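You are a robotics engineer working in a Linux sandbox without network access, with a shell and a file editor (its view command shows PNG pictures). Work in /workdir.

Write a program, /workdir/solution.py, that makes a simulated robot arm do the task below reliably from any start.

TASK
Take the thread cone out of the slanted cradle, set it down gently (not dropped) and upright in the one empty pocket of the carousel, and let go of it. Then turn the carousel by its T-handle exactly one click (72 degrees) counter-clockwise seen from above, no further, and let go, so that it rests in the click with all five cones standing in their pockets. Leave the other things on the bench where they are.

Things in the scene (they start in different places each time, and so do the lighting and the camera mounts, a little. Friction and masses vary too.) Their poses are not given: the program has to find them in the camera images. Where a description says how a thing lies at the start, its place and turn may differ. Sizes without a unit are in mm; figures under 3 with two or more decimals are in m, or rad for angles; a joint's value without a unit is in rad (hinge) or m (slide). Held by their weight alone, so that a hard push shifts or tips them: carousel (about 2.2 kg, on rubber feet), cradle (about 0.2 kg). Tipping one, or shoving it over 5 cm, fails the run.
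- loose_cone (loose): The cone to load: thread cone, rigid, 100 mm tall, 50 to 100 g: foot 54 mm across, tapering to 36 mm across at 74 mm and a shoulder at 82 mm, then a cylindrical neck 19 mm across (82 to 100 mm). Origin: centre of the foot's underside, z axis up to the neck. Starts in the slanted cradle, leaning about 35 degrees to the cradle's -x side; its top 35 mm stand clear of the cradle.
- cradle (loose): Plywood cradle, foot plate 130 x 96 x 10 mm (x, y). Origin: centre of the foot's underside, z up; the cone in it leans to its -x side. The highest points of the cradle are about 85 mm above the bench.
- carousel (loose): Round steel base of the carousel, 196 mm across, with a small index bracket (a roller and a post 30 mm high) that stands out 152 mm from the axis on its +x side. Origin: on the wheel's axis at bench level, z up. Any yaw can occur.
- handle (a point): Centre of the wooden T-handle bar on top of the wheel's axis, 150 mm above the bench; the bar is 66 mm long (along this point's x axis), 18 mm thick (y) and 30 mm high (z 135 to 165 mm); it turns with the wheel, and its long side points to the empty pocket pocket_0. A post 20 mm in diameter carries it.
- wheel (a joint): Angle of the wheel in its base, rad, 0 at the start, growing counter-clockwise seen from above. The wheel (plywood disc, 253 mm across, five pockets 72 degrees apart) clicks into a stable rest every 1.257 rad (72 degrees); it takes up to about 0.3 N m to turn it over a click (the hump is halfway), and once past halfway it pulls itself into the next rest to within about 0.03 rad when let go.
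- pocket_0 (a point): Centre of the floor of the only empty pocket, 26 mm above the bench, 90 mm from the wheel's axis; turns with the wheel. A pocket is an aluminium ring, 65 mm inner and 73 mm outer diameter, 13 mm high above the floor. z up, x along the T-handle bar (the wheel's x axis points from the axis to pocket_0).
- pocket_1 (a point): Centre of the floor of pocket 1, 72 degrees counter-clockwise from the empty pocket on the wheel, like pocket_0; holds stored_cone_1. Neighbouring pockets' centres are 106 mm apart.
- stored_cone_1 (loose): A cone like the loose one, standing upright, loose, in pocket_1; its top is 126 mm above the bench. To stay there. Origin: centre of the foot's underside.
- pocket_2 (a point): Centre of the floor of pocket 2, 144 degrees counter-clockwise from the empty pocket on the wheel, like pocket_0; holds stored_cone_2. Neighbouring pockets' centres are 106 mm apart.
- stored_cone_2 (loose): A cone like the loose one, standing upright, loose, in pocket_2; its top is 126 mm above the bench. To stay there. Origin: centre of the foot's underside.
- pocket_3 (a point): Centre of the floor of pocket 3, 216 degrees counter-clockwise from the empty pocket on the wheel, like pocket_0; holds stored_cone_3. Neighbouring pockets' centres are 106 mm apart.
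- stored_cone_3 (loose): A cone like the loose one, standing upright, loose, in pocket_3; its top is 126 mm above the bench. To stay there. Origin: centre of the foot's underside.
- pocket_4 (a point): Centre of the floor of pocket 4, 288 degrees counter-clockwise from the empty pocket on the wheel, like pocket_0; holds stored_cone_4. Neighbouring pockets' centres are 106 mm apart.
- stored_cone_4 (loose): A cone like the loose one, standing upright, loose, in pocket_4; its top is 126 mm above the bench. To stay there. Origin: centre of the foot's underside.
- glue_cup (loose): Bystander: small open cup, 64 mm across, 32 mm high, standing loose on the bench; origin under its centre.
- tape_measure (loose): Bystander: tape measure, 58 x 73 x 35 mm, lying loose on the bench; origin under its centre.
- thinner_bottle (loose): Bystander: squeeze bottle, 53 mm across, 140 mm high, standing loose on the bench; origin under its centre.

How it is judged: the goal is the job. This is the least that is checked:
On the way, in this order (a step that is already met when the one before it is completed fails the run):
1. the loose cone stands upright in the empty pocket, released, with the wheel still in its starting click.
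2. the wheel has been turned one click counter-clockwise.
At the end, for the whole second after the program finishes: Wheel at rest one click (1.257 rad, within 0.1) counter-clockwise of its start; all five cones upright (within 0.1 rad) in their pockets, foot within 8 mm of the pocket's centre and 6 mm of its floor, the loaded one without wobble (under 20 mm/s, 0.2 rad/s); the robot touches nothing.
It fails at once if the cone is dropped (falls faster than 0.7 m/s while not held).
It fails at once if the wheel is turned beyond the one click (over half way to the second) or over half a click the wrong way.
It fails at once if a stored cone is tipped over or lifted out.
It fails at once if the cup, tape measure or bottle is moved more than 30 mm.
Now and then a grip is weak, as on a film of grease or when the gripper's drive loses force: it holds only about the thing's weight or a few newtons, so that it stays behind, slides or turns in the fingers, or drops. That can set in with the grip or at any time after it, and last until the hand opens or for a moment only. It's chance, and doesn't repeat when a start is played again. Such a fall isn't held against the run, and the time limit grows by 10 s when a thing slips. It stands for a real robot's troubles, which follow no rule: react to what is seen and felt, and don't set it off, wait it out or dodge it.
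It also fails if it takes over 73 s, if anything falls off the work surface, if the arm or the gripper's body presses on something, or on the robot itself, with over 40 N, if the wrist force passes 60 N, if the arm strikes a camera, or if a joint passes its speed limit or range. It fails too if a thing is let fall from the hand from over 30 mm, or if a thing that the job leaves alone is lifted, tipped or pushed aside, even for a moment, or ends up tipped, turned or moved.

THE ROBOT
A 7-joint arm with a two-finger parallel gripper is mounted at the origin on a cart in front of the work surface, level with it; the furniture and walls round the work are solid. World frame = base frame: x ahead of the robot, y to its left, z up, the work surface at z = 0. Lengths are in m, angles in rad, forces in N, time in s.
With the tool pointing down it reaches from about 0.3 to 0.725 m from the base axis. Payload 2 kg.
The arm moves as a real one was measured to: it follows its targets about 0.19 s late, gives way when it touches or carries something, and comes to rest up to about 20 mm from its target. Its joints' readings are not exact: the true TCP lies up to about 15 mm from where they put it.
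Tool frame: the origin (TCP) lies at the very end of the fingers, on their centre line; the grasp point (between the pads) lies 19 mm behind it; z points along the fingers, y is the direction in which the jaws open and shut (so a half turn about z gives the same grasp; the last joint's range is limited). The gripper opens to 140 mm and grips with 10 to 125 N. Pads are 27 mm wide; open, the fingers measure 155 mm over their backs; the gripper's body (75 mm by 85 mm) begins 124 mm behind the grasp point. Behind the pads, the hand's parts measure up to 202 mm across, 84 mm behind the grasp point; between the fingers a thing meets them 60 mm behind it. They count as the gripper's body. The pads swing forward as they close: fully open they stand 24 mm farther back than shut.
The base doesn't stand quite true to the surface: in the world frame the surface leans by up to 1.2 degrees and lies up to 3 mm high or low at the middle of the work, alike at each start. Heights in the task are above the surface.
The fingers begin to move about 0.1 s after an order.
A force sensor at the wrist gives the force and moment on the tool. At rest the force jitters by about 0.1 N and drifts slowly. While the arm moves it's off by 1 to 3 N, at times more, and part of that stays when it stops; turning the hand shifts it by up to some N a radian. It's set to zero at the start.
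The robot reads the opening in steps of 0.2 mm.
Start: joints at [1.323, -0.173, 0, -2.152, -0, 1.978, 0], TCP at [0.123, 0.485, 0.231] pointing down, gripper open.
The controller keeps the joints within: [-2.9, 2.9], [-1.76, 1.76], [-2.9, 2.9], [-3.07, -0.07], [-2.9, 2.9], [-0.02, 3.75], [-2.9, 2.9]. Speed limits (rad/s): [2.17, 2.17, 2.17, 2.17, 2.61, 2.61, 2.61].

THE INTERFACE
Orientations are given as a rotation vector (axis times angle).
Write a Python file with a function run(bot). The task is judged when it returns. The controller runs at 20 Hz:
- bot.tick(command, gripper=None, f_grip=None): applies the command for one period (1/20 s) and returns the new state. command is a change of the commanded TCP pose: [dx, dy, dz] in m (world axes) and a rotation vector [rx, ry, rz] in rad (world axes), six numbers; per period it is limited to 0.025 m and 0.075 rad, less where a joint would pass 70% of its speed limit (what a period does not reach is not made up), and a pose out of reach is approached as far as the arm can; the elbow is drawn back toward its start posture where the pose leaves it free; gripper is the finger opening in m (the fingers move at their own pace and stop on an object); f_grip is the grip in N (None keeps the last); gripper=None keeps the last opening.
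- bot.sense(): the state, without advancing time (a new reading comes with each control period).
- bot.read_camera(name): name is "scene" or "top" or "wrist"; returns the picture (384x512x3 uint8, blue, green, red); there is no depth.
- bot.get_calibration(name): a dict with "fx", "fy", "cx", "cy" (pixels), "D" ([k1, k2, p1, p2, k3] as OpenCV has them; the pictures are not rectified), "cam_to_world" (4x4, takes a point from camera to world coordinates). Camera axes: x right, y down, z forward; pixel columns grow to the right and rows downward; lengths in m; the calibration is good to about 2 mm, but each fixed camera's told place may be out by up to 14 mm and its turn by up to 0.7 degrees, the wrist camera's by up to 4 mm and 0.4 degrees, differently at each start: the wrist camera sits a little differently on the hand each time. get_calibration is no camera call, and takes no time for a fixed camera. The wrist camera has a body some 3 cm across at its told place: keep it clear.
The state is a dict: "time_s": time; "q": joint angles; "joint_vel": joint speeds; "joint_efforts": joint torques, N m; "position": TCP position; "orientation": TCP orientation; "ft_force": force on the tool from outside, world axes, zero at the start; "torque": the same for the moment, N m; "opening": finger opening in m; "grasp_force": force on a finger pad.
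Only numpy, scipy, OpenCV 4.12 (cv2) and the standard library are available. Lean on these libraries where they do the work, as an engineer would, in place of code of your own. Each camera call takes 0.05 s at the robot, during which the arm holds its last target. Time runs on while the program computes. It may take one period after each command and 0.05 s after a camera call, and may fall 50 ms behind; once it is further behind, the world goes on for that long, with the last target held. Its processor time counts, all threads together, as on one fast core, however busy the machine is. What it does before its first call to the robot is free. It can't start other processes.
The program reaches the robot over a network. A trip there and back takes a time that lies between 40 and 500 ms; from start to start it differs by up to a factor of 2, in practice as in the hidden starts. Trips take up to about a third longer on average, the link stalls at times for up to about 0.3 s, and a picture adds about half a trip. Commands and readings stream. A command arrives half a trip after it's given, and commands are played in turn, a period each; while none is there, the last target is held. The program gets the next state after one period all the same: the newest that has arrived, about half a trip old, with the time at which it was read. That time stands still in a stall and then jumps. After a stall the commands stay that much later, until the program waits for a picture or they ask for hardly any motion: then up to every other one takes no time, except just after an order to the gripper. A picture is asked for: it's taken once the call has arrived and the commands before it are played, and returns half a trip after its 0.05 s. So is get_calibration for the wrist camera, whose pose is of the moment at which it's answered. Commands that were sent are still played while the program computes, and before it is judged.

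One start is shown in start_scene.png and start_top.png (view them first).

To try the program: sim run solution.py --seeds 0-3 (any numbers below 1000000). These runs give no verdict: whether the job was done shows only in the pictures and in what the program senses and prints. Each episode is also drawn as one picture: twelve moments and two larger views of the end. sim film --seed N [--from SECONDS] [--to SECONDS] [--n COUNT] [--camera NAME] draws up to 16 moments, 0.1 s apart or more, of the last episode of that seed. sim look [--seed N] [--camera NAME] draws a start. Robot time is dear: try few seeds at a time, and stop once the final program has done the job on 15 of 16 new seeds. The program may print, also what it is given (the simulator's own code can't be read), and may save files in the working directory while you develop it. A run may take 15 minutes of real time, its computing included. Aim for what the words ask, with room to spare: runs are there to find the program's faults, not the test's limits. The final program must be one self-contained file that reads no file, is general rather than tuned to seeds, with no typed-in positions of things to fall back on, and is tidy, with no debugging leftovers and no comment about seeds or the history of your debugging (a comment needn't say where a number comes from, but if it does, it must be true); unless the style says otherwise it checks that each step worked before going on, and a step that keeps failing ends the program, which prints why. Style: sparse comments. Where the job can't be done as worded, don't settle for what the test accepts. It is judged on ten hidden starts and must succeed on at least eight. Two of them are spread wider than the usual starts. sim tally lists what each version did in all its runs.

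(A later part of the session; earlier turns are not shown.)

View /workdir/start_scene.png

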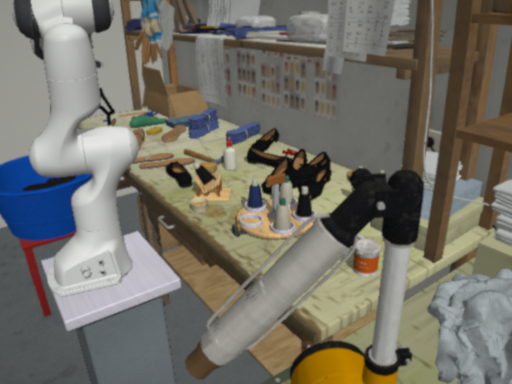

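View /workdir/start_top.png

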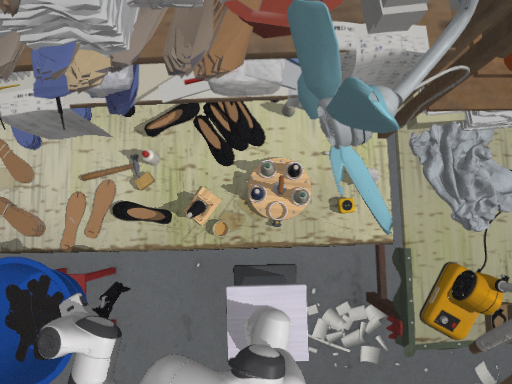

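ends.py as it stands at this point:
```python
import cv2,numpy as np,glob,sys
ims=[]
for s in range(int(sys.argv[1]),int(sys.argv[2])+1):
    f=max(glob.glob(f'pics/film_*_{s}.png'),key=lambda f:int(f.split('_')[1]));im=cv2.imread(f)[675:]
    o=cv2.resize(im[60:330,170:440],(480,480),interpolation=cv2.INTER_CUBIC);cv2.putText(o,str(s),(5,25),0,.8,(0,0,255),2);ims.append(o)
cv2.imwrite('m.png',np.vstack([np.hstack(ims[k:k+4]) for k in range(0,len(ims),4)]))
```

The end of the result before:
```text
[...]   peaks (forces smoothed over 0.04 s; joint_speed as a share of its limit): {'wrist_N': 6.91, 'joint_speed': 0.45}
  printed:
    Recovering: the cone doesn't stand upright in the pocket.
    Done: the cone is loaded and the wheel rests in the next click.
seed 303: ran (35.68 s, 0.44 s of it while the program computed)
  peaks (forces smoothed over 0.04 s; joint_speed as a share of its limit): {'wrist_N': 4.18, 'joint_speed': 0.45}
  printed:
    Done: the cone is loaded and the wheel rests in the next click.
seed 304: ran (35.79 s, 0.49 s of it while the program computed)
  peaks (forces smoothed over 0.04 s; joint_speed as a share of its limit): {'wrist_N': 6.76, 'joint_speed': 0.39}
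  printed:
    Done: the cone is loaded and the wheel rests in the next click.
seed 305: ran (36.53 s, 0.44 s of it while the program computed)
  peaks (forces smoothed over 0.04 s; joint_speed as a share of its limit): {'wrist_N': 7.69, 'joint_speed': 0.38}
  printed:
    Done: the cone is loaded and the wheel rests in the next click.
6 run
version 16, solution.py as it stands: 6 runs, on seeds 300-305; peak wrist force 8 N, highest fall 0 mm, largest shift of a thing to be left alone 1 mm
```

```bash
cd /workdir && sim run solution.py --seeds 306-315 2>&1 | tail -60; python3 ends.py 300 315; sim tally | tail -3
```

```text
seed 306: ran (34.5 s, 0.41 s of it while the program computed)
  peaks (forces smoothed over 0.04 s; joint_speed as a share of its limit): {'wrist_N': 4.38, 'joint_speed': 0.42}
  printed:
    Done: the cone is loaded and the wheel rests in the next click.
seed 307: ran (35.13 s, 0.62 s of it while the program computed)
  peaks (forces smoothed over 0.04 s; joint_speed as a share of its limit): {'wrist_N': 4.72, 'joint_speed': 0.53}
  printed:
    The grip is weak; gripping again.
    Done: the cone is loaded and the wheel rests in the next click.
seed 308: ran (34.83 s, 0.48 s of it while the program computed)
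  peaks (forces smoothed over 0.04 s; joint_speed as a share of its limit): {'wrist_N': 5.55, 'joint_speed': 0.47}
  printed:
    Done: the cone is loaded and the wheel rests in the next click.
seed 309: ran (37.29 s, 0.53 s of it while the program computed)
  peaks (forces smoothed over 0.04 s; joint_speed as a share of its limit): {'wrist_N': 7.31, 'joint_speed': 0.45}
  printed:
    Done: the cone is loaded and the wheel rests in the next click.
seed 310: ran (37.86 s, 0.75 s of it while the program computed)
  peaks (forces smoothed over 0.04 s; joint_speed as a share of its limit): {'wrist_N': 6.6, 'joint_speed': 0.49}
  printed:
    Done: the cone is loaded and the wheel rests in the next click.
seed 311: ran (34.61 s, 0.57 s of it while the program computed)
  peaks (forces smoothed over 0.04 s; joint_speed as a share of its limit): {'wrist_N': 7.25, 'joint_speed': 0.45}
  printed:
    Done: the cone is loaded and the wheel rests in the next click.
seed 312: ran (36.42 s, 0.56 s of it while the program computed)
  peaks (forces smoothed over 0.04 s; joint_speed as a share of its limit): {'wrist_N': 5.78, 'joint_speed': 0.4}
  printed:
    Done: the cone is loaded and the wheel rests in the next click.
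seed 313: ran (36.72 s, 0.68 s of it while the program computed)
  peaks (forces smoothed over 0.04 s; joint_speed as a share of its limit): {'wrist_N': 6.65, 'joint_speed': 0.44}
  printed:
    Done: the cone is loaded and the wheel rests in the next click.
seed 314: ran (34.85 s, 0.58 s of it while the program computed)
  peaks (forces smoothed over 0.04 s; joint_speed as a share of its limit): {'wrist_N': 7.72, 'joint_speed': 0.34}
  printed:
    Done: the cone is loaded and the wheel rests in the next click.
seed 315: ran (45.38 s, 0.57 s of it while the program computed)
  peaks (forces smoothed over 0.04 s; joint_speed as a share of its limit): {'wrist_N': 4.72, 'joint_speed': 0.42}
  printed:
    Recovering: the cone stayed behind.
    Done: the cone is loaded and the wheel rests in the next click.
seed 306 drawn, picture: /workdir/pics/film_56_306.png
seed 307 drawn, picture: /workdir/pics/film_56_307.png
seed 308 drawn, picture: /workdir/pics/film_56_308.png
seed 309 drawn, picture: /workdir/pics/film_56_309.png
seed 310 drawn, picture: /workdir/pics/film_56_310.png
seed 311 drawn, picture: /workdir/pics/film_56_311.png
seed 312 drawn, picture: /workdir/pics/film_56_312.png
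seed 313 drawn, picture: /workdir/pics/film_56_313.png
seed 314 drawn, picture: /workdir/pics/film_56_314.png
seed 315 drawn, picture: /workdir/pics/film_56_315.png
10 run
version 14, dbg.py: 1 runs, on seeds 101; peak wrist force 7 N, highest fall 0 mm, largest shift of a thing to be left alone 0 mm
version 15, solution.py: 16 runs, on seeds 200-215; peak wrist force 8 N, highest fall 0 mm, largest shift of a thing to be left alone 6 mm
version 16, solution.py as it stands: 16 runs, on seeds 300-315; peak wrist force 8 N, highest fall 0 mm, largest shift of a thing to be left alone 2 mm
```

View /workdir/m.png

```bash
cd /workdir && sim film --seed 302 --from 17 --to 29 --n 16 --camera wrist; cat ctl.py
```

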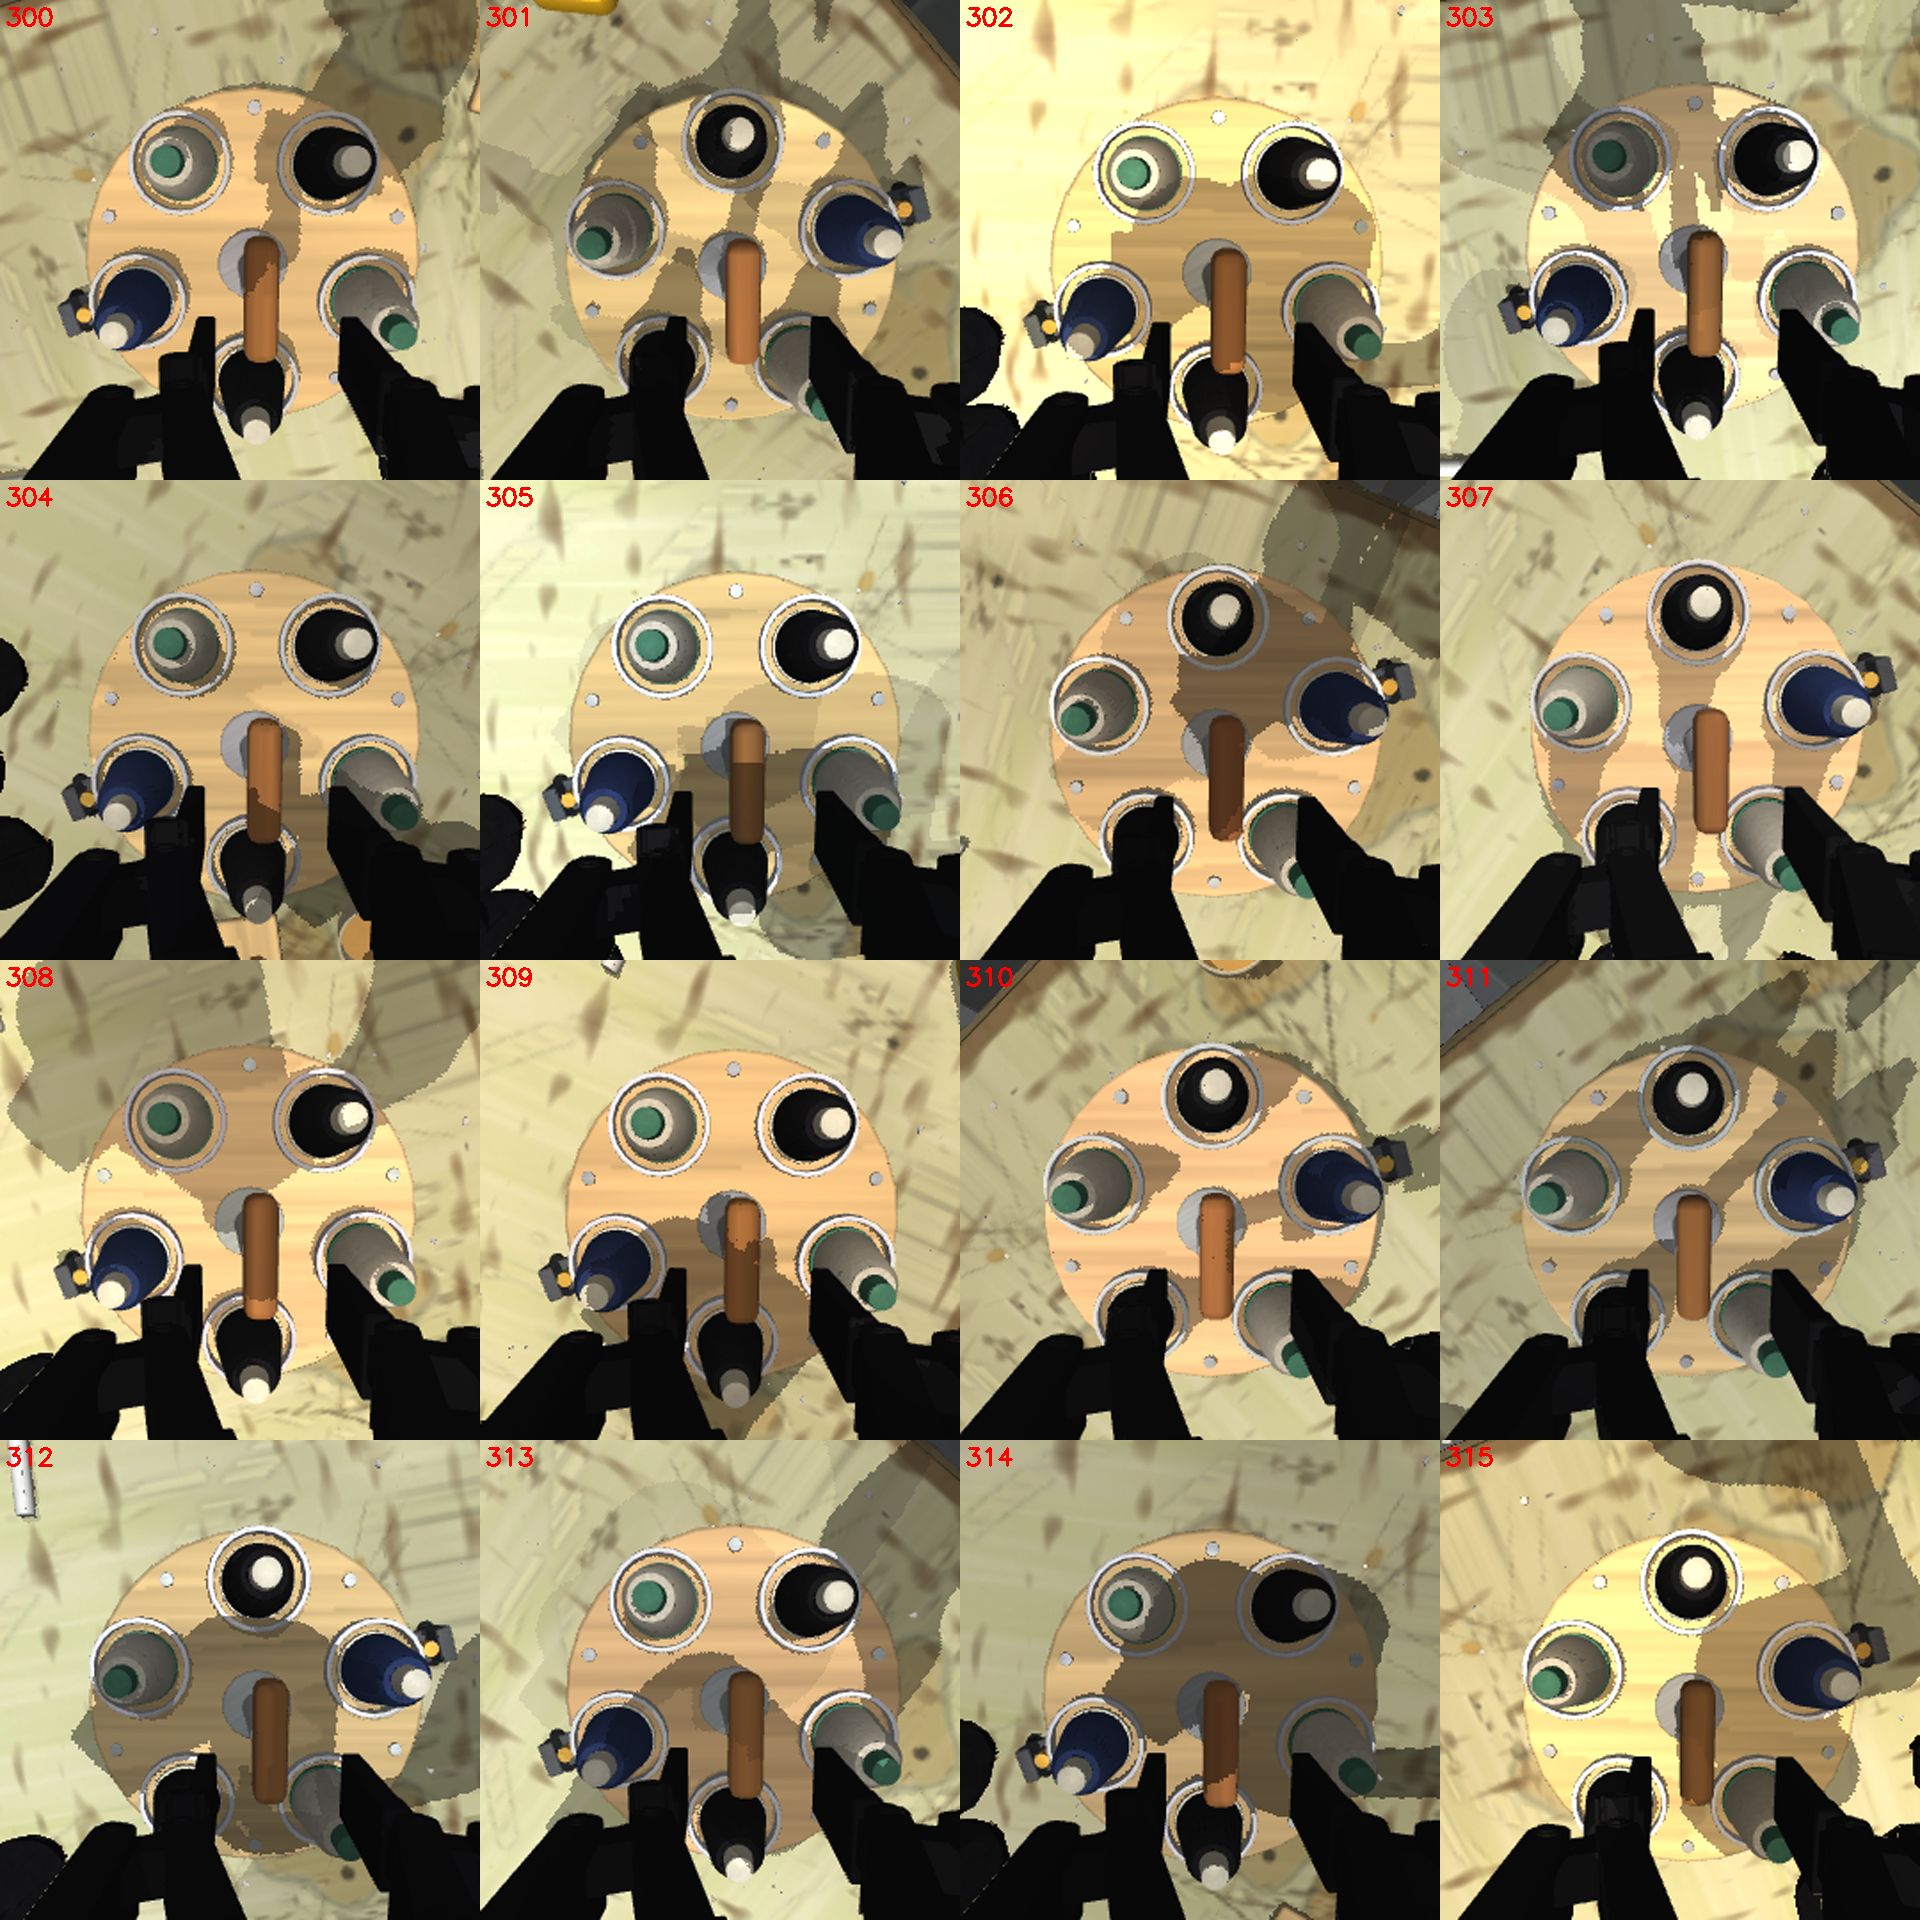

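```text
picture: /workdir/pics/part_28_302.png


def pointing_down(yaw):
    return spin(yaw) * Rot.from_euler("x", np.pi)


def leaning(azimuth, angle):
    return Rot.from_rotvec(spin(azimuth).apply([0, angle, 0]))


def coordinates(pose):
    """Position, tilt and yaw; the yaw is unwrapped so that interpolation stays in the last joint's range."""
    tilt = swing(-UP, pose.axis)
    yaw = bearing((tilt.inv() * pose.R).apply([1, 0, 0]))
    return np.r_[pose.p, tilt.as_rotvec()[:2], bearing(pose.p) + wrap(yaw - bearing(pose.p))]


def from_coordinates(c):
    return Pose(c[:3], Rot.from_rotvec([c[3], c[4], 0]) * pointing_down(c[5]))


def nearest_yaw(yaw, preferred):
    return preferred + wrap(2 * (yaw - preferred)) / 2


def kinematics(q):
    """The TCP's pose, and the Jacobians at the TCP and at the flange."""
    R, p, axes, origins = np.eye(3), np.zeros(3), [], []
    for (a, d, twist), angle in zip(LINKS, q):
        c, s = np.cos(angle), np.sin(angle)
        ct, st = np.cos(twist * np.pi / 2), np.sin(twist * np.pi / 2)
        p = p + R @ [a, -d * st, d * ct]
        R = R @ [[c, -s, 0], [s * ct, c * ct, -st], [s * st, c * st, ct]]
        axes.append(R[:, 2])
        origins.append(p)
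    tip, flange = (np.c_[np.cross(axes, p + length * axes[-1] - origins), axes].T for length in (TOOL_LENGTH, 0.107))
    return Pose(p + TOOL_LENGTH * axes[-1], Rot.from_matrix(R)), tip, flange


def elbow_drift(q, jacobian, inverse):
    """The joint motion per period with which the controller draws the elbow back."""
    return (np.eye(7) - inverse @ jacobian)[:, 2] * -0.05 * q[2]


def reachable(pose, margin=0.0):
    """Whether the wrist stays a workable distance from the shoulder, within its range and clear of the shelf."""
    offset = pose.p - TOOL_LENGTH * pose.axis - 0.333 * UP
    along = offset @ pose.axis
    span = np.hypot(np.sqrt(offset @ offset - along ** 2) - 0.088, along)
    x, _, z = pose.at(WRIST[:, :3]).T + WRIST[:, 3]
    return bool(0.23 < span < 0.695 and abs(coordinates(pose)[5] - bearing(pose.p)) < 2.5
                and np.all(x[z > SHELF_Z] < SHELF_X - margin))


def overhead(point, yaw, height):
    x, y = point[:2] * min(1, 0.68 / np.linalg.norm(point[:2]))
    return Pose([min(x, SHELF_X - 0.1), y, height], pointing_down(yaw))


class Arm:
    """Follows smooth paths and trims away the arm's sag and friction."""

    def __init__(self, bot):
        self.bot = bot
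        began = bot.sense()["time_s"]
        self.lens = bot.get_calibration("wrist")
        self.state = bot.sense()
        self.delay = int(np.clip(round((0.19 + self.state["time_s"] - began) / PERIOD), 5, 14))
        self.goal = self.sent = self.pose
        self.past = deque([self.goal] * (self.delay + 4), self.delay + 4)
        self.forces = deque([self.state["ft_force"]], 6)
        self.trim, self.correction, self.drag = np.zeros(6), np.zeros(6), np.zeros(7)
        self.inverse = np.linalg.pinv(kinematics(self.state["q"])[1])
        self.mount = self.pose.inv() * camera_pose(self.lens)

    @property
    def pose(self):
        return Pose(self.state["position"], Rot.from_rotvec(self.state["orientation"]))

    @property
    def opening(self):
        return self.state["opening"]

    def force(self, count=6):
        return np.mean(list(self.forces)[-count:], axis=0)

    def joints_at(self, goal):
        """Roughly where a move to `goal` would leave the joints."""
        q = self.state["q"]
        for c in np.linspace(coordinates(self.pose), coordinates(goal), 20):
            pose, tip, _ = kinematics(q)
            inverse = np.linalg.pinv(tip, 1e-2)
            q = q + inverse @ from_coordinates(c).minus(pose) + 4 * elbow_drift(q, tip, inverse)
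        return q

    def step(self, goal, trimmed=1, **gripper):
        """One period toward `goal`; `trimmed` masks the directions in which the error is integrated."""
        advance = goal.minus(self.goal) + trimmed * self.correction
        self.goal = goal
        self.past.append(goal)
        self.trim += trimmed * self.correction
        _, tip, flange = kinematics(self.state["q"])
        self.inverse = np.linalg.pinv(tip, 1e-2)
        elbow = elbow_drift(self.state["q"], tip, self.inverse)
        # Lead each joint by the deflection that its friction takes in the direction it last had to move.
        self.drag = (self.drag + (self.inverse @ advance + elbow) / 0.001).clip(-1, 1)
        stiffness = np.diag(JOINT_STIFFNESS) + flange.T @ (FLANGE_STIFFNESS[:, None] * flange)
        lead = self.trim + tip @ np.linalg.solve(stiffness, 0.95 * JOINT_FRICTION * self.drag)
        command = goal.moved(lead[:3], lead[3:]).minus(self.sent)
        command /= max(1, np.linalg.norm(command[:3]) / 0.0245, np.linalg.norm(command[3:]) / 0.074)
        self.sent = self.sent.moved(command[:3], command[3:])
        before, self.state = self.state, self.bot.tick(command, **gripper)
        self.correction = np.zeros(6)
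        if self.state["time_s"] > before["time_s"]:
            self.forces.append(self.state["ft_force"])
            pose = self.pose
            error = min((self.past[k].minus(pose) for k in range(5)), key=lambda e: np.linalg.norm(e * LEVER))
            pace = np.linalg.norm(self.past[6].minus(self.past[0]) * LEVER) / (6 * PERIOD)
            gain = 0.4 / self.delay / (1 + (pace / 0.05) ** 2)
            self.correction = gain * error.clip(-0.008 / LEVER, 0.008 / LEVER)

    def move(self, *goals, speed=0.45, rate=1.25, until=None, trimmed=1):
        """Pass through the goals with rounded corners; returns whether `until` stopped the move."""
        start = coordinates(self.goal)
        legs = np.diff([start] + [coordinates(goal) for goal in goals], axis=0)
        distance, angle = (np.linalg.norm(part, axis=1) for part in (legs[:, :3], legs[:, 3:]))
        times = np.max([1.5 * distance / speed, 1.5 * angle / rate, np.sqrt(5 * distance + 1.5 * angle) + PERIOD], 0)
        begins = np.r_[0, np.cumsum(times[:-1] - 0.4 * np.minimum(times[:-1], times[1:]))]

        def path(t):
            u = ((t - begins) / times).clip(0, 1)
            return from_coordinates(start + (u * u * (3 - 2 * u)) @ legs)

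        t = 0
        while t < begins[-1] + times[-1]:
            joint_speed = np.abs(self.inverse @ path(t + PERIOD).minus(self.goal)).max() / PERIOD
            t += PERIOD / max(1, joint_speed / 1.15)
            self.step(path(t), trimmed)
            if until and until():
                return True
        return False

    def settle(self, tolerance=0.001, until=None):
        calm = 0
        for _ in range(self.delay + (40 if tolerance < 0.002 else 22)):
            before, time = self.pose, self.state["time_s"]
            self.step(self.goal)
            if until and until():
                return True
            if self.state["time_s"] > time:
                close = np.linalg.norm(self.goal.minus(self.pose) * LEVER) < tolerance
                calm = calm + 1 if close and np.linalg.norm(before.minus(self.pose) * LEVER) < 0.0004 else 0
            if calm >= 2:
                break
        return False

    def wait(self, seconds):
        for _ in range(round(seconds / PERIOD)):
            self.step(self.goal, 0)

    def touch_down(self, pose):
        """Lower the load to about `pose` until it is felt to land, then stop pressing without lifting."""
        rest = self.force()

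        def landed():
            return (self.force(2) - rest)[2] > 2

        for depth, speed in ((0.004, 0.028), (0.016, 0.014)):
            if self.move(pose.moved(-depth * UP), speed=speed, until=landed, trimmed=LEVEL_ONLY):
                break
        self.goal = self.goal.moved(UP * max(0, self.pose.p[2] - self.goal.p[2] - 0.002))
        self.wait(0.35)

    def set_jaws(self, opening, wait=True):
        self.step(self.goal, 0, gripper=opening, f_grip=GRIP_FORCE)
        start = self.opening
        readings = []
        for _ in range(50 if wait else 0):
            time = self.state["time_s"]
            self.step(self.goal, 0)
            if self.state["time_s"] > time and (abs(self.opening - start) > 0.002 or abs(opening - start) < 0.003):
                readings.append(self.opening)
            if len(readings) >= 4 and np.ptp(readings[-4:]) < 0.0005:
                break

    def look(self, camera="wrist"):
        image = self.bot.read_camera(camera)
        self.state = self.bot.sense()
        if camera == "wrist":
            return View(image, self.lens, self.pose * self.mount)
        calibration = self.bot.get_calibration(camera)
        return View(image, calibration, camera_pose(calibration))

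    def calibrate_mount(self):
        """Correct the wrist camera's place on the hand from where it sees the open fingers."""
        view = self.look()
        seen, quality = fit(view, finger_model, self.pose, [0.004] * 3 + [1e-4, 1e-4, 0.005], (9, 4, 2))
        if quality > 0.7:
            self.mount = seen.inv() * view.pose


def camera_pose(calibration):
    matrix = np.asarray(calibration["cam_to_world"])
    return Pose(matrix[:3, 3], Rot.from_matrix(matrix[:3, :3]))


class Job:
    def __init__(self, bot):
        self.arm = Arm(bot)
        self.home = self.arm.pose
        self.arm.calibrate_mount()
        self.first_view = self.arm.look("top")
        self.carousel = search_carousel(self.first_view, REACH, empty=True)
        self.candidates = search_cone(self.first_view, REACH, [IN_CRADLE], self.off_carousel, 12)
        self.cone = self.cradle = None

    def off_carousel(self, point):
        return np.linalg.norm((point - self.carousel.p)[:2]) > 0.135

    def lost(self):
        return self.arm.opening < 0.008

    def grip(self):
        """Close the fingers, and close them afresh if they come up short of force."""
        arm = self.arm
        arm.set_jaws(0)
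        for _ in range(2):
            if self.lost() or arm.state["grasp_force"] > 0.4 * GRIP_FORCE:
                break
            print("The grip is weak; gripping again.")
            arm.set_jaws(arm.opening + 0.02)
            arm.set_jaws(0)

    def resistance(self, limit):
        rest = self.arm.force()
        return lambda: np.linalg.norm(self.arm.force(2) - rest) > limit

    def measure_carousel(self, view, guess=None):
        """Fit the carousel from `guess`, or else from the rings, taking the wheel to be in its known click."""
        if guess is not None:
            carousel, quality = fit(view, carousel_model, guess, [0.005] * 3 + [0.01, 0.01, 0.02])
        if guess is None or quality < 0.6:
            yaw = (guess or self.carousel).yaw
            guess = search_carousel(view, around(self.carousel.p, 0.19), self.carousel.p[2])
            guess = guess.moved(0, np.round(wrap(yaw - guess.yaw) / CLICK) * CLICK * UP)
            carousel, quality = fit(view, carousel_model, guess, [0.02] * 3 + [0.03, 0.03, 0.1])
        if quality < 0.45:
            raise Failure("the carousel can't be made out")
        self.carousel = carousel

    def measure_cone(self, view, postures, radius):
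        """Fit the cone where it is thought to be, or else within `radius` of there."""
        def refine(guess):
            return fit(view, cone_model, guess, [0.02] * 3 + [0.2, 0.2, 1e-4], (7, 4, 2, 2))

        fits = [refine(self.cone)]
        if fits[0][1] < 0.9:
            near = self.cone.at(FOOT / 2)
            fits += map(refine, search_cone(view, around(near, radius + 0.05), postures,
                                            lambda spot: np.linalg.norm((spot - near)[:2]) < radius, 2))
        self.cone, quality = max(fits, key=lambda result: result[1])
        if quality < 0.6:
            self.cone = None
            raise Mishap("the cone isn't where it was expected")

    def measure_held(self, view, held):
        """The cone's pose in the hand; it may have slid along the fingers or turned between them."""
        prior = self.arm.pose * held
        jaw_axis = self.arm.pose.R.apply([0, 1, 0])
        fits = []
        for turn in (0, -0.15, 0.15, -0.3, 0.3, -0.5, 0.5):
            fits.append(fit(view, cone_model, prior.moved(0, turn * jaw_axis), [0.004] * 3 + [0.08, 0.08, 1e-4]))
            if fits[-1][1] > 0.58:
                break
        cone, quality = max(fits, key=lambda result: result[1])
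        return self.arm.pose.inv() * cone if quality > 0.5 else held

    def seat_error(self):
        """The foot's offset from the centre of the pocket's floor, and the cone's tilt."""
        cone = self.carousel.inv() * self.cone
        return cone.at(FOOT) - POCKETS[0], angle_between(cone.axis, UP)

    def seated(self):
        offset, tilt = self.seat_error()
        return np.linalg.norm(offset[:2]) < 0.008 and tilt < 0.1

    def search_bench(self):
        """Clear the top camera's view and find the cone among the spots that have turned dark."""
        self.arm.move(self.home, speed=0.6)
        self.arm.wait(0.5)
        view = self.arm.look("top")
        darkened = cv2.GaussianBlur(self.first_view.light - view.light, (0, 0), 2)

        def plausible(spot):
            return (sample(darkened, view.project(spot[None])[None])[0, 0] > 0.15
                    or np.linalg.norm((spot - self.cradle)[:2]) < 0.05)

        guesses = search_cone(view, REACH, ANY_POSTURE, plausible, 4)
        if not guesses:
            raise Mishap("the cone can't be seen on the bench")
        self.cone = guesses[0]

    def jaw_yaw(self):
        """Tangential on the carousel, across a lying cone, in the plane of the lean for a leaning one."""
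        lean, outward = angle_between(self.cone.axis, UP), bearing(self.cone.p)
        if not self.off_carousel(self.cone.p):
            return self.hand_yaw()
        if lean < 0.3:
            return outward + np.clip(coordinates(self.arm.goal)[5] - outward, -1, 1)
        if lean > FALLEN:
            footward = wrap(bearing(-self.cone.axis) - outward)
            return outward + (footward if abs(footward) < 2.5 else wrap(footward + np.pi))
        return nearest_yaw(bearing(self.cone.axis) + np.pi / 2, outward)

    def survey(self, postures):
        yaw = self.jaw_yaw()
        self.arm.set_jaws(0.14, wait=False)
        self.arm.move(overhead(self.cone.p + spin(yaw).apply([0.035, 0, 0]), yaw, 0.23))
        self.arm.settle(0.01)
        view = self.arm.look()
        self.measure_cone(view, postures, 0.075)
        if not self.off_carousel(self.cone.at(FOOT / 2)):
            self.measure_carousel(view)

    def plan_hold(self):
        """The cone's pose in the hand and the hand's yaw at the pocket; slanted only if reach demands it."""
        axis, R = self.cone.axis, pointing_down(self.jaw_yaw())
        if not self.off_carousel(self.cone.p):
            inward = self.carousel.R.apply([-1, 0, 0])
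            grasp = Pose(self.cone.p, swing(UP, axis - max(axis @ inward, 0) * inward) * R)
            return grasp.inv() * self.cone, self.hand_yaw()
        rolls = np.radians([0, 30, -30, 60, -60, 90, -90, 120, -120, 150, -150, 180])
        for slant, flip, roll in product((0, 0.12, 0.24, 0.36), (0, np.pi), rolls):
            for sign in (1, -1) if slant else (1,):
                grasp = Pose(self.cone.p, swing(UP, axis) * spin(roll) * R * Rot.from_euler("y", sign * slant))
                held, yaw = grasp.inv() * self.cone, self.hand_yaw() + flip
                if (all(reachable(grasp.moved(back * axis)) for back in (0, 0.07))
                        and all(reachable(self.over_pocket(held, yaw, gap), 0.01) for gap in (0, CARRY_GAP))
                        and np.all(np.abs(self.arm.joints_at(grasp)[5:]) < [3.3, 2.5])):
                    return held, yaw
        raise Failure("the cone or the pocket is out of reach")

    def approach(self, grasp, direction, opening, back=0.045):
        """Close in on `grasp()`, measuring the cone again on the way."""
        arm = self.arm
        arm.set_jaws(opening, wait=False)
        arm.move(grasp().moved(back * direction))
        arm.settle(0.004)
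        self.cone, quality = fit(arm.look(), cone_model, self.cone, [0.006] * 3 + [0.04, 0.04, 1e-4], (8, 4, 2))
        if quality < 0.55:
            raise Mishap("the cone has moved")
        blocked = self.resistance(7)
        if arm.move(grasp(), speed=0.07, until=blocked) or arm.settle(until=blocked):
            raise Mishap("the fingers met something on the way to the cone")

    def pick(self, held):
        arm = self.arm
        self.approach(lambda: self.cone * held.inv(), self.cone.axis, 0.05)
        self.grip()
        if not 0.010 < arm.opening < 0.0205:
            raise Mishap("the fingers didn't close on the neck")
        held = arm.pose.inv() * self.cone
        way_out = self.cone.axis if self.off_carousel(self.cone.p) else UP
        # Rising a little off the axis keeps the wide foot clear of the cradle's lower wall.
        if arm.move(arm.goal.moved(0.055 * way_out + 0.025 * UP), speed=0.08, until=self.lost):
            raise Mishap("the cone stayed behind")
        return held

    def hand_yaw(self):
        """Jaws across the handle's bar, with room left in the last joint for the click."""
        return nearest_yaw(self.carousel.yaw, bearing(self.carousel.p) - 0.45)

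    def over_pocket(self, held, yaw, gap):
        """The hand's pose that holds the cone upright, `gap` above the pocket's floor."""
        R = swing(pointing_down(yaw).apply(held.axis), self.carousel.axis) * pointing_down(yaw)
        return Pose(self.carousel.at(POCKETS[0] + gap * UP) - R.apply(held.at(FOOT)), R)

    def carry(self, *goals, speed=0.45, tolerance=0.001):
        if self.arm.move(*goals, speed=speed, until=self.lost) or self.arm.settle(tolerance, until=self.lost):
            raise Mishap("the cone slipped out of the fingers")

    def place(self, held, yaw):
        arm = self.arm
        self.cone = None
        above = self.over_pocket(held, yaw, CARRY_GAP)
        self.carry(overhead(arm.goal.p, coordinates(arm.goal)[5], above.p[2]), above, tolerance=0.01)
        view = arm.look()
        self.measure_carousel(view)
        held = self.measure_held(view, held)
        self.cone = self.carousel * Pose(POCKETS[0] - FOOT, spin(0))
        for _ in range(3):
            self.carry(self.over_pocket(held, yaw, 0.03), speed=0.2, tolerance=0.003)
            view = arm.look()
            self.measure_carousel(view, self.carousel)
            held = self.measure_held(view, held)
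            self.carry(self.over_pocket(held, yaw, 0.02), speed=0.1, tolerance=0.0012)
            arm.touch_down(self.over_pocket(held, yaw, 0))
            if self.lost():
                raise Mishap("the cone slipped out over the pocket")
            held = self.measure_held(arm.look(), held)
            self.cone = arm.pose * held
            if self.seated() and self.seat_error()[0][2] < 0.005:
                arm.set_jaws(0.05)
                return
            print("The cone didn't land squarely in the pocket; lifting it again.")
        raise Failure("the cone won't go into the pocket")

    def plan_stand_up(self):
        """The hand's orientation to take a lying cone, and its pose when it sets the cone on its foot."""
        neck_side, spot = bearing(self.cone.axis), self.cone.at(FOOT + 0.03 * UP)
        plans = []
        for slant, flip, side in product((0.6, 0.35, 0.1), (0, 1), np.radians([-130, -115, -100, 100, 115, 130])):
            taking = leaning(neck_side, slant) * pointing_down(neck_side + np.pi * (1 - flip))
            grasp = Pose(self.cone.at(TAPER), taking)
            # Let go within its tipping angle, the cone rights itself.
            tilt = angle_between(self.cone.axis, UP) - slant
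            left = np.clip(tilt - 1.1, 0, 0.35)
            azimuth = bearing(spot) + side
            R = leaning(azimuth, tilt - left) * pointing_down(azimuth + np.pi * flip)
            foot = np.r_[spot[:2], self.carousel.p[2] + 0.027 * np.sin(left)]
            setting = Pose(foot - R.apply((grasp.inv() * self.cone).at(FOOT)), R)
            poses = [pose.moved(lift * UP) for pose in (grasp, setting) for lift in (0, 0.13)]
            hand = np.array([pose.p - back * pose.axis for pose in (grasp, setting) for back in (0.05, 0.1, 0.2)])
            to_carousel, to_cradle = (np.linalg.norm((hand - p)[:, :2], axis=1) for p in (self.carousel.p, self.cradle))
            if to_carousel.min() > 0.17 and all(map(reachable, poses)):
                turning = np.abs(np.diff([coordinates(pose)[5] for pose in (self.arm.goal, grasp, setting)])).sum()
                crowding = np.sum((0.09 - to_cradle[hand[:, 2] < 0.13]).clip(0))
                plans.append((turning + 4 * flip - 6 * slant + 100 * crowding, taking, setting))
        if not plans or not self.off_carousel(spot):
            raise Failure("the cone lies where it can't be stood up")
        return min(plans, key=lambda plan: plan[0])[1:]

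    def stand_up(self):
        arm = self.arm
        taking, setting = self.plan_stand_up()
        self.approach(lambda: Pose(self.cone.at(TAPER) - 0.004 * UP, taking), UP, 0.054, 0.07)
        self.grip()
        self.cone = None
        self.carry(arm.goal.moved(0.13 * UP), setting.moved(0.13 * UP), setting.moved(0.02 * UP), tolerance=0.004)
        arm.touch_down(setting.moved(-0.004 * UP))
        arm.set_jaws(0.075)
        self.cone = Pose(np.r_[setting.p[:2], CONE_GRIP], spin(0))
        arm.move(arm.goal.moved(0.13 * UP), speed=0.3)

    def at_handle(self, back, near_yaw):
        R = swing(UP, self.carousel.axis) * pointing_down(nearest_yaw(self.carousel.yaw, near_yaw))
        return Pose(self.carousel.at((HANDLE_GRIP + back) * UP), R)

    def inspect(self):
        arm = self.arm
        arm.move(arm.goal.moved(max(0, 0.22 - arm.goal.p[2]) * UP), speed=0.25)
        arm.settle(0.005)
        view = arm.look()
        self.measure_carousel(view, self.carousel)
        self.measure_cone(view, IN_POCKET, 0.055)
        if not self.seated():
            raise Mishap("the cone doesn't stand upright in the pocket")

    def recover(self, mishap):
        print(f"Recovering: {mishap}.")
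        arm = self.arm
        arm.wait(0.3)
        if arm.goal.p[2] < 0.2:
            arm.set_jaws(max(0.05, arm.opening + 0.01))
            clear = arm.goal.moved(-0.05 * arm.goal.axis)
            arm.move(clear, overhead(clear.p, coordinates(clear)[5], 0.24), speed=0.3)

    def load(self):
        for _ in range(6):
            try:
                if self.cradle is None:
                    self.cone = self.candidates.pop(0)
                    self.survey([IN_CRADLE])
                    self.cradle = self.cone.at(FOOT / 2)
                else:
                    if self.cone is None:
                        self.search_bench()
                    self.survey(ANY_POSTURE)
                if angle_between(self.cone.axis, UP) > FALLEN:
                    self.stand_up()
                    continue
                if not self.seated():
                    held, yaw = self.plan_hold()
                    self.place(self.pick(held), yaw)
                self.inspect()
                return
            except Mishap as mishap:
                self.recover(mishap)
        raise Failure("the cone couldn't be loaded")

    def angle_left(self, target):
        self.arm.settle(0.004)
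        view = self.arm.look()
        self.measure_carousel(view, search_carousel(view, around(self.carousel.p, 0.19), self.carousel.p[2]))
        angle = wrap(target - self.carousel.yaw)
        if not -0.4 * CLICK < angle < 1.4 * CLICK:
            raise Mishap("the handle points in an unexpected direction")
        return angle

    def twist(self, angle):
        arm = self.arm
        grasp, blocked = self.at_handle(0, arm.goal.yaw), self.resistance(10)
        if arm.move(grasp, speed=0.1, until=blocked) or arm.settle(0.0015, until=blocked):
            raise Mishap("the fingers met something on the way to the handle")
        self.grip()
        if not 0.010 < arm.opening < 0.024:
            raise Mishap("the fingers didn't close on the handle")
        if arm.move(arm.goal.moved(0, angle * self.carousel.axis), rate=0.7, until=self.resistance(15), trimmed=0):
            raise Mishap("the wheel resists")
        arm.wait(0.6)
        arm.set_jaws(max(0.05, arm.opening + 0.02))
        arm.move(arm.goal.moved(0.085 * UP), speed=0.2)

    def turn(self):
        target = self.carousel.yaw + CLICK
        for _ in range(4):
            try:
                self.arm.set_jaws(0.05, wait=False)
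                self.arm.move(self.at_handle(0.075, self.hand_yaw()))
                angle = self.angle_left(target)
                if abs(angle) > 0.06:
                    self.twist(angle)
                    if abs(self.angle_left(target)) > 0.06:
                        raise Mishap("the wheel isn't in the next click")
                return
            except Mishap as mishap:
                self.recover(mishap)
        raise Failure("the wheel couldn't be turned")


def run(bot):
    try:
        job = Job(bot)
        job.load()
        job.turn()
        print("Done: the cone is loaded and the wheel rests in the next click.")
    except Failure as failure:
        print(f"Stopped: {failure}.")
```

View /workdir/pics/part_28_302.png

```bash
cd /workdir && cat vis.py ctl.py | cmp - solution.py && grep -nE "open\(|pickle|seed|imwrite|^import|^from|SHELF" solution.py; sim tally
```

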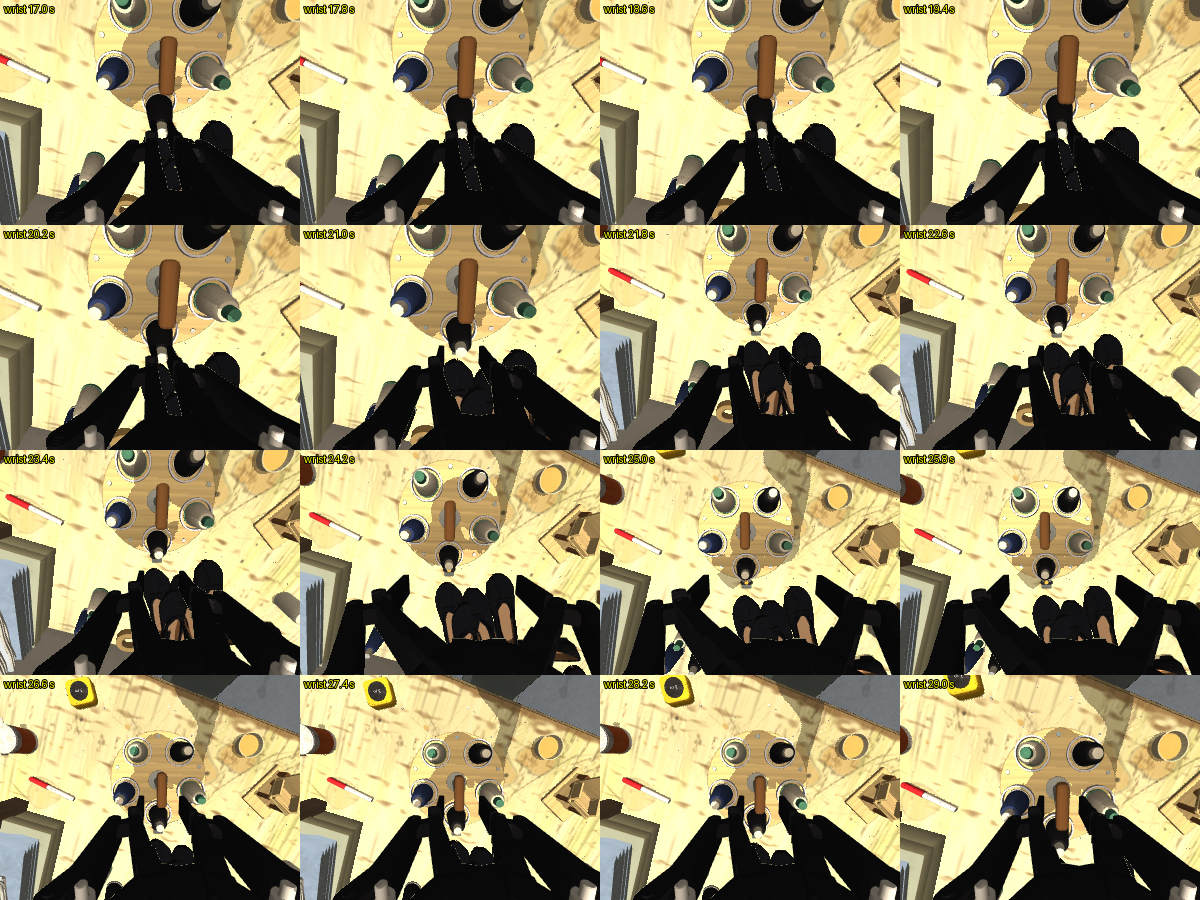

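```text
1:from collections import deque
2:from itertools import product
4:import cv2
5:import numpy as np
6:from numpy.lib.stride_tricks import sliding_window_view
7:from scipy.optimize import least_squares
8:from scipy.spatial.transform import Rotation as Rot
28:# The shelf at the back of the bench keeps the arm out of the space beyond SHELF_X and above SHELF_Z.
29:SHELF_X, SHELF_Z = 0.695, 0.47
385:                and np.all(x[z > SHELF_Z] < SHELF_X - margin))
390:    return Pose([min(x, SHELF_X - 0.1), y, height], pointing_down(yaw))
versions 1-4: 6 runs
version 5, probe.py: 1 runs, on seeds 1; peak wrist force 24 N, highest fall 1 mm, largest shift of a thing to be left alone 42 mm
version 6, dbg.py: 4 runs, on seeds 0-3; peak wrist force 10 N, highest fall 0 mm, largest shift of a thing to be left alone 2 mm
version 7, probe.py: 1 runs, on seeds 0; peak wrist force 8 N, highest fall 15 mm, largest shift of a thing to be left alone 16 mm
version 8, probe.py: 1 runs, on seeds 0; peak wrist force 12 N, highest fall 0 mm, largest shift of a thing to be left alone 26 mm
version 9, probe.py: 1 runs, on seeds 4; peak wrist force 8 N, highest fall 0 mm, largest shift of a thing to be left alone 1 mm
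version 10, dbg.py: 5 runs, on seeds 20,22-23,26,29; peak wrist force 9 N, highest fall 0 mm, largest shift of a thing to be left alone 4 mm
version 11, dbg.py: 1 runs, on seeds 20; peak wrist force 2 N, highest fall 0 mm, largest shift of a thing to be left alone 0 mm
version 12, dbg.py: 1 runs, on seeds 20; peak wrist force 6 N, highest fall 0 mm, largest shift of a thing to be left alone 1 mm
version 13, dbg.py: 2 runs, on seeds 100-101; peak wrist force 41 N, highest fall 0 mm, largest shift of a thing to be left alone 2 mm
version 14, dbg.py: 1 runs, on seeds 101; peak wrist force 7 N, highest fall 0 mm, largest shift of a thing to be left alone 0 mm
version 15, solution.py: 16 runs, on seeds 200-215; peak wrist force 8 N, highest fall 0 mm, largest shift of a thing to be left alone 6 mm
version 16, solution.py as it stands: 16 runs, on seeds 300-315; peak wrist force 8 N, highest fall 0 mm, largest shift of a thing to be left alone 2 mm
```

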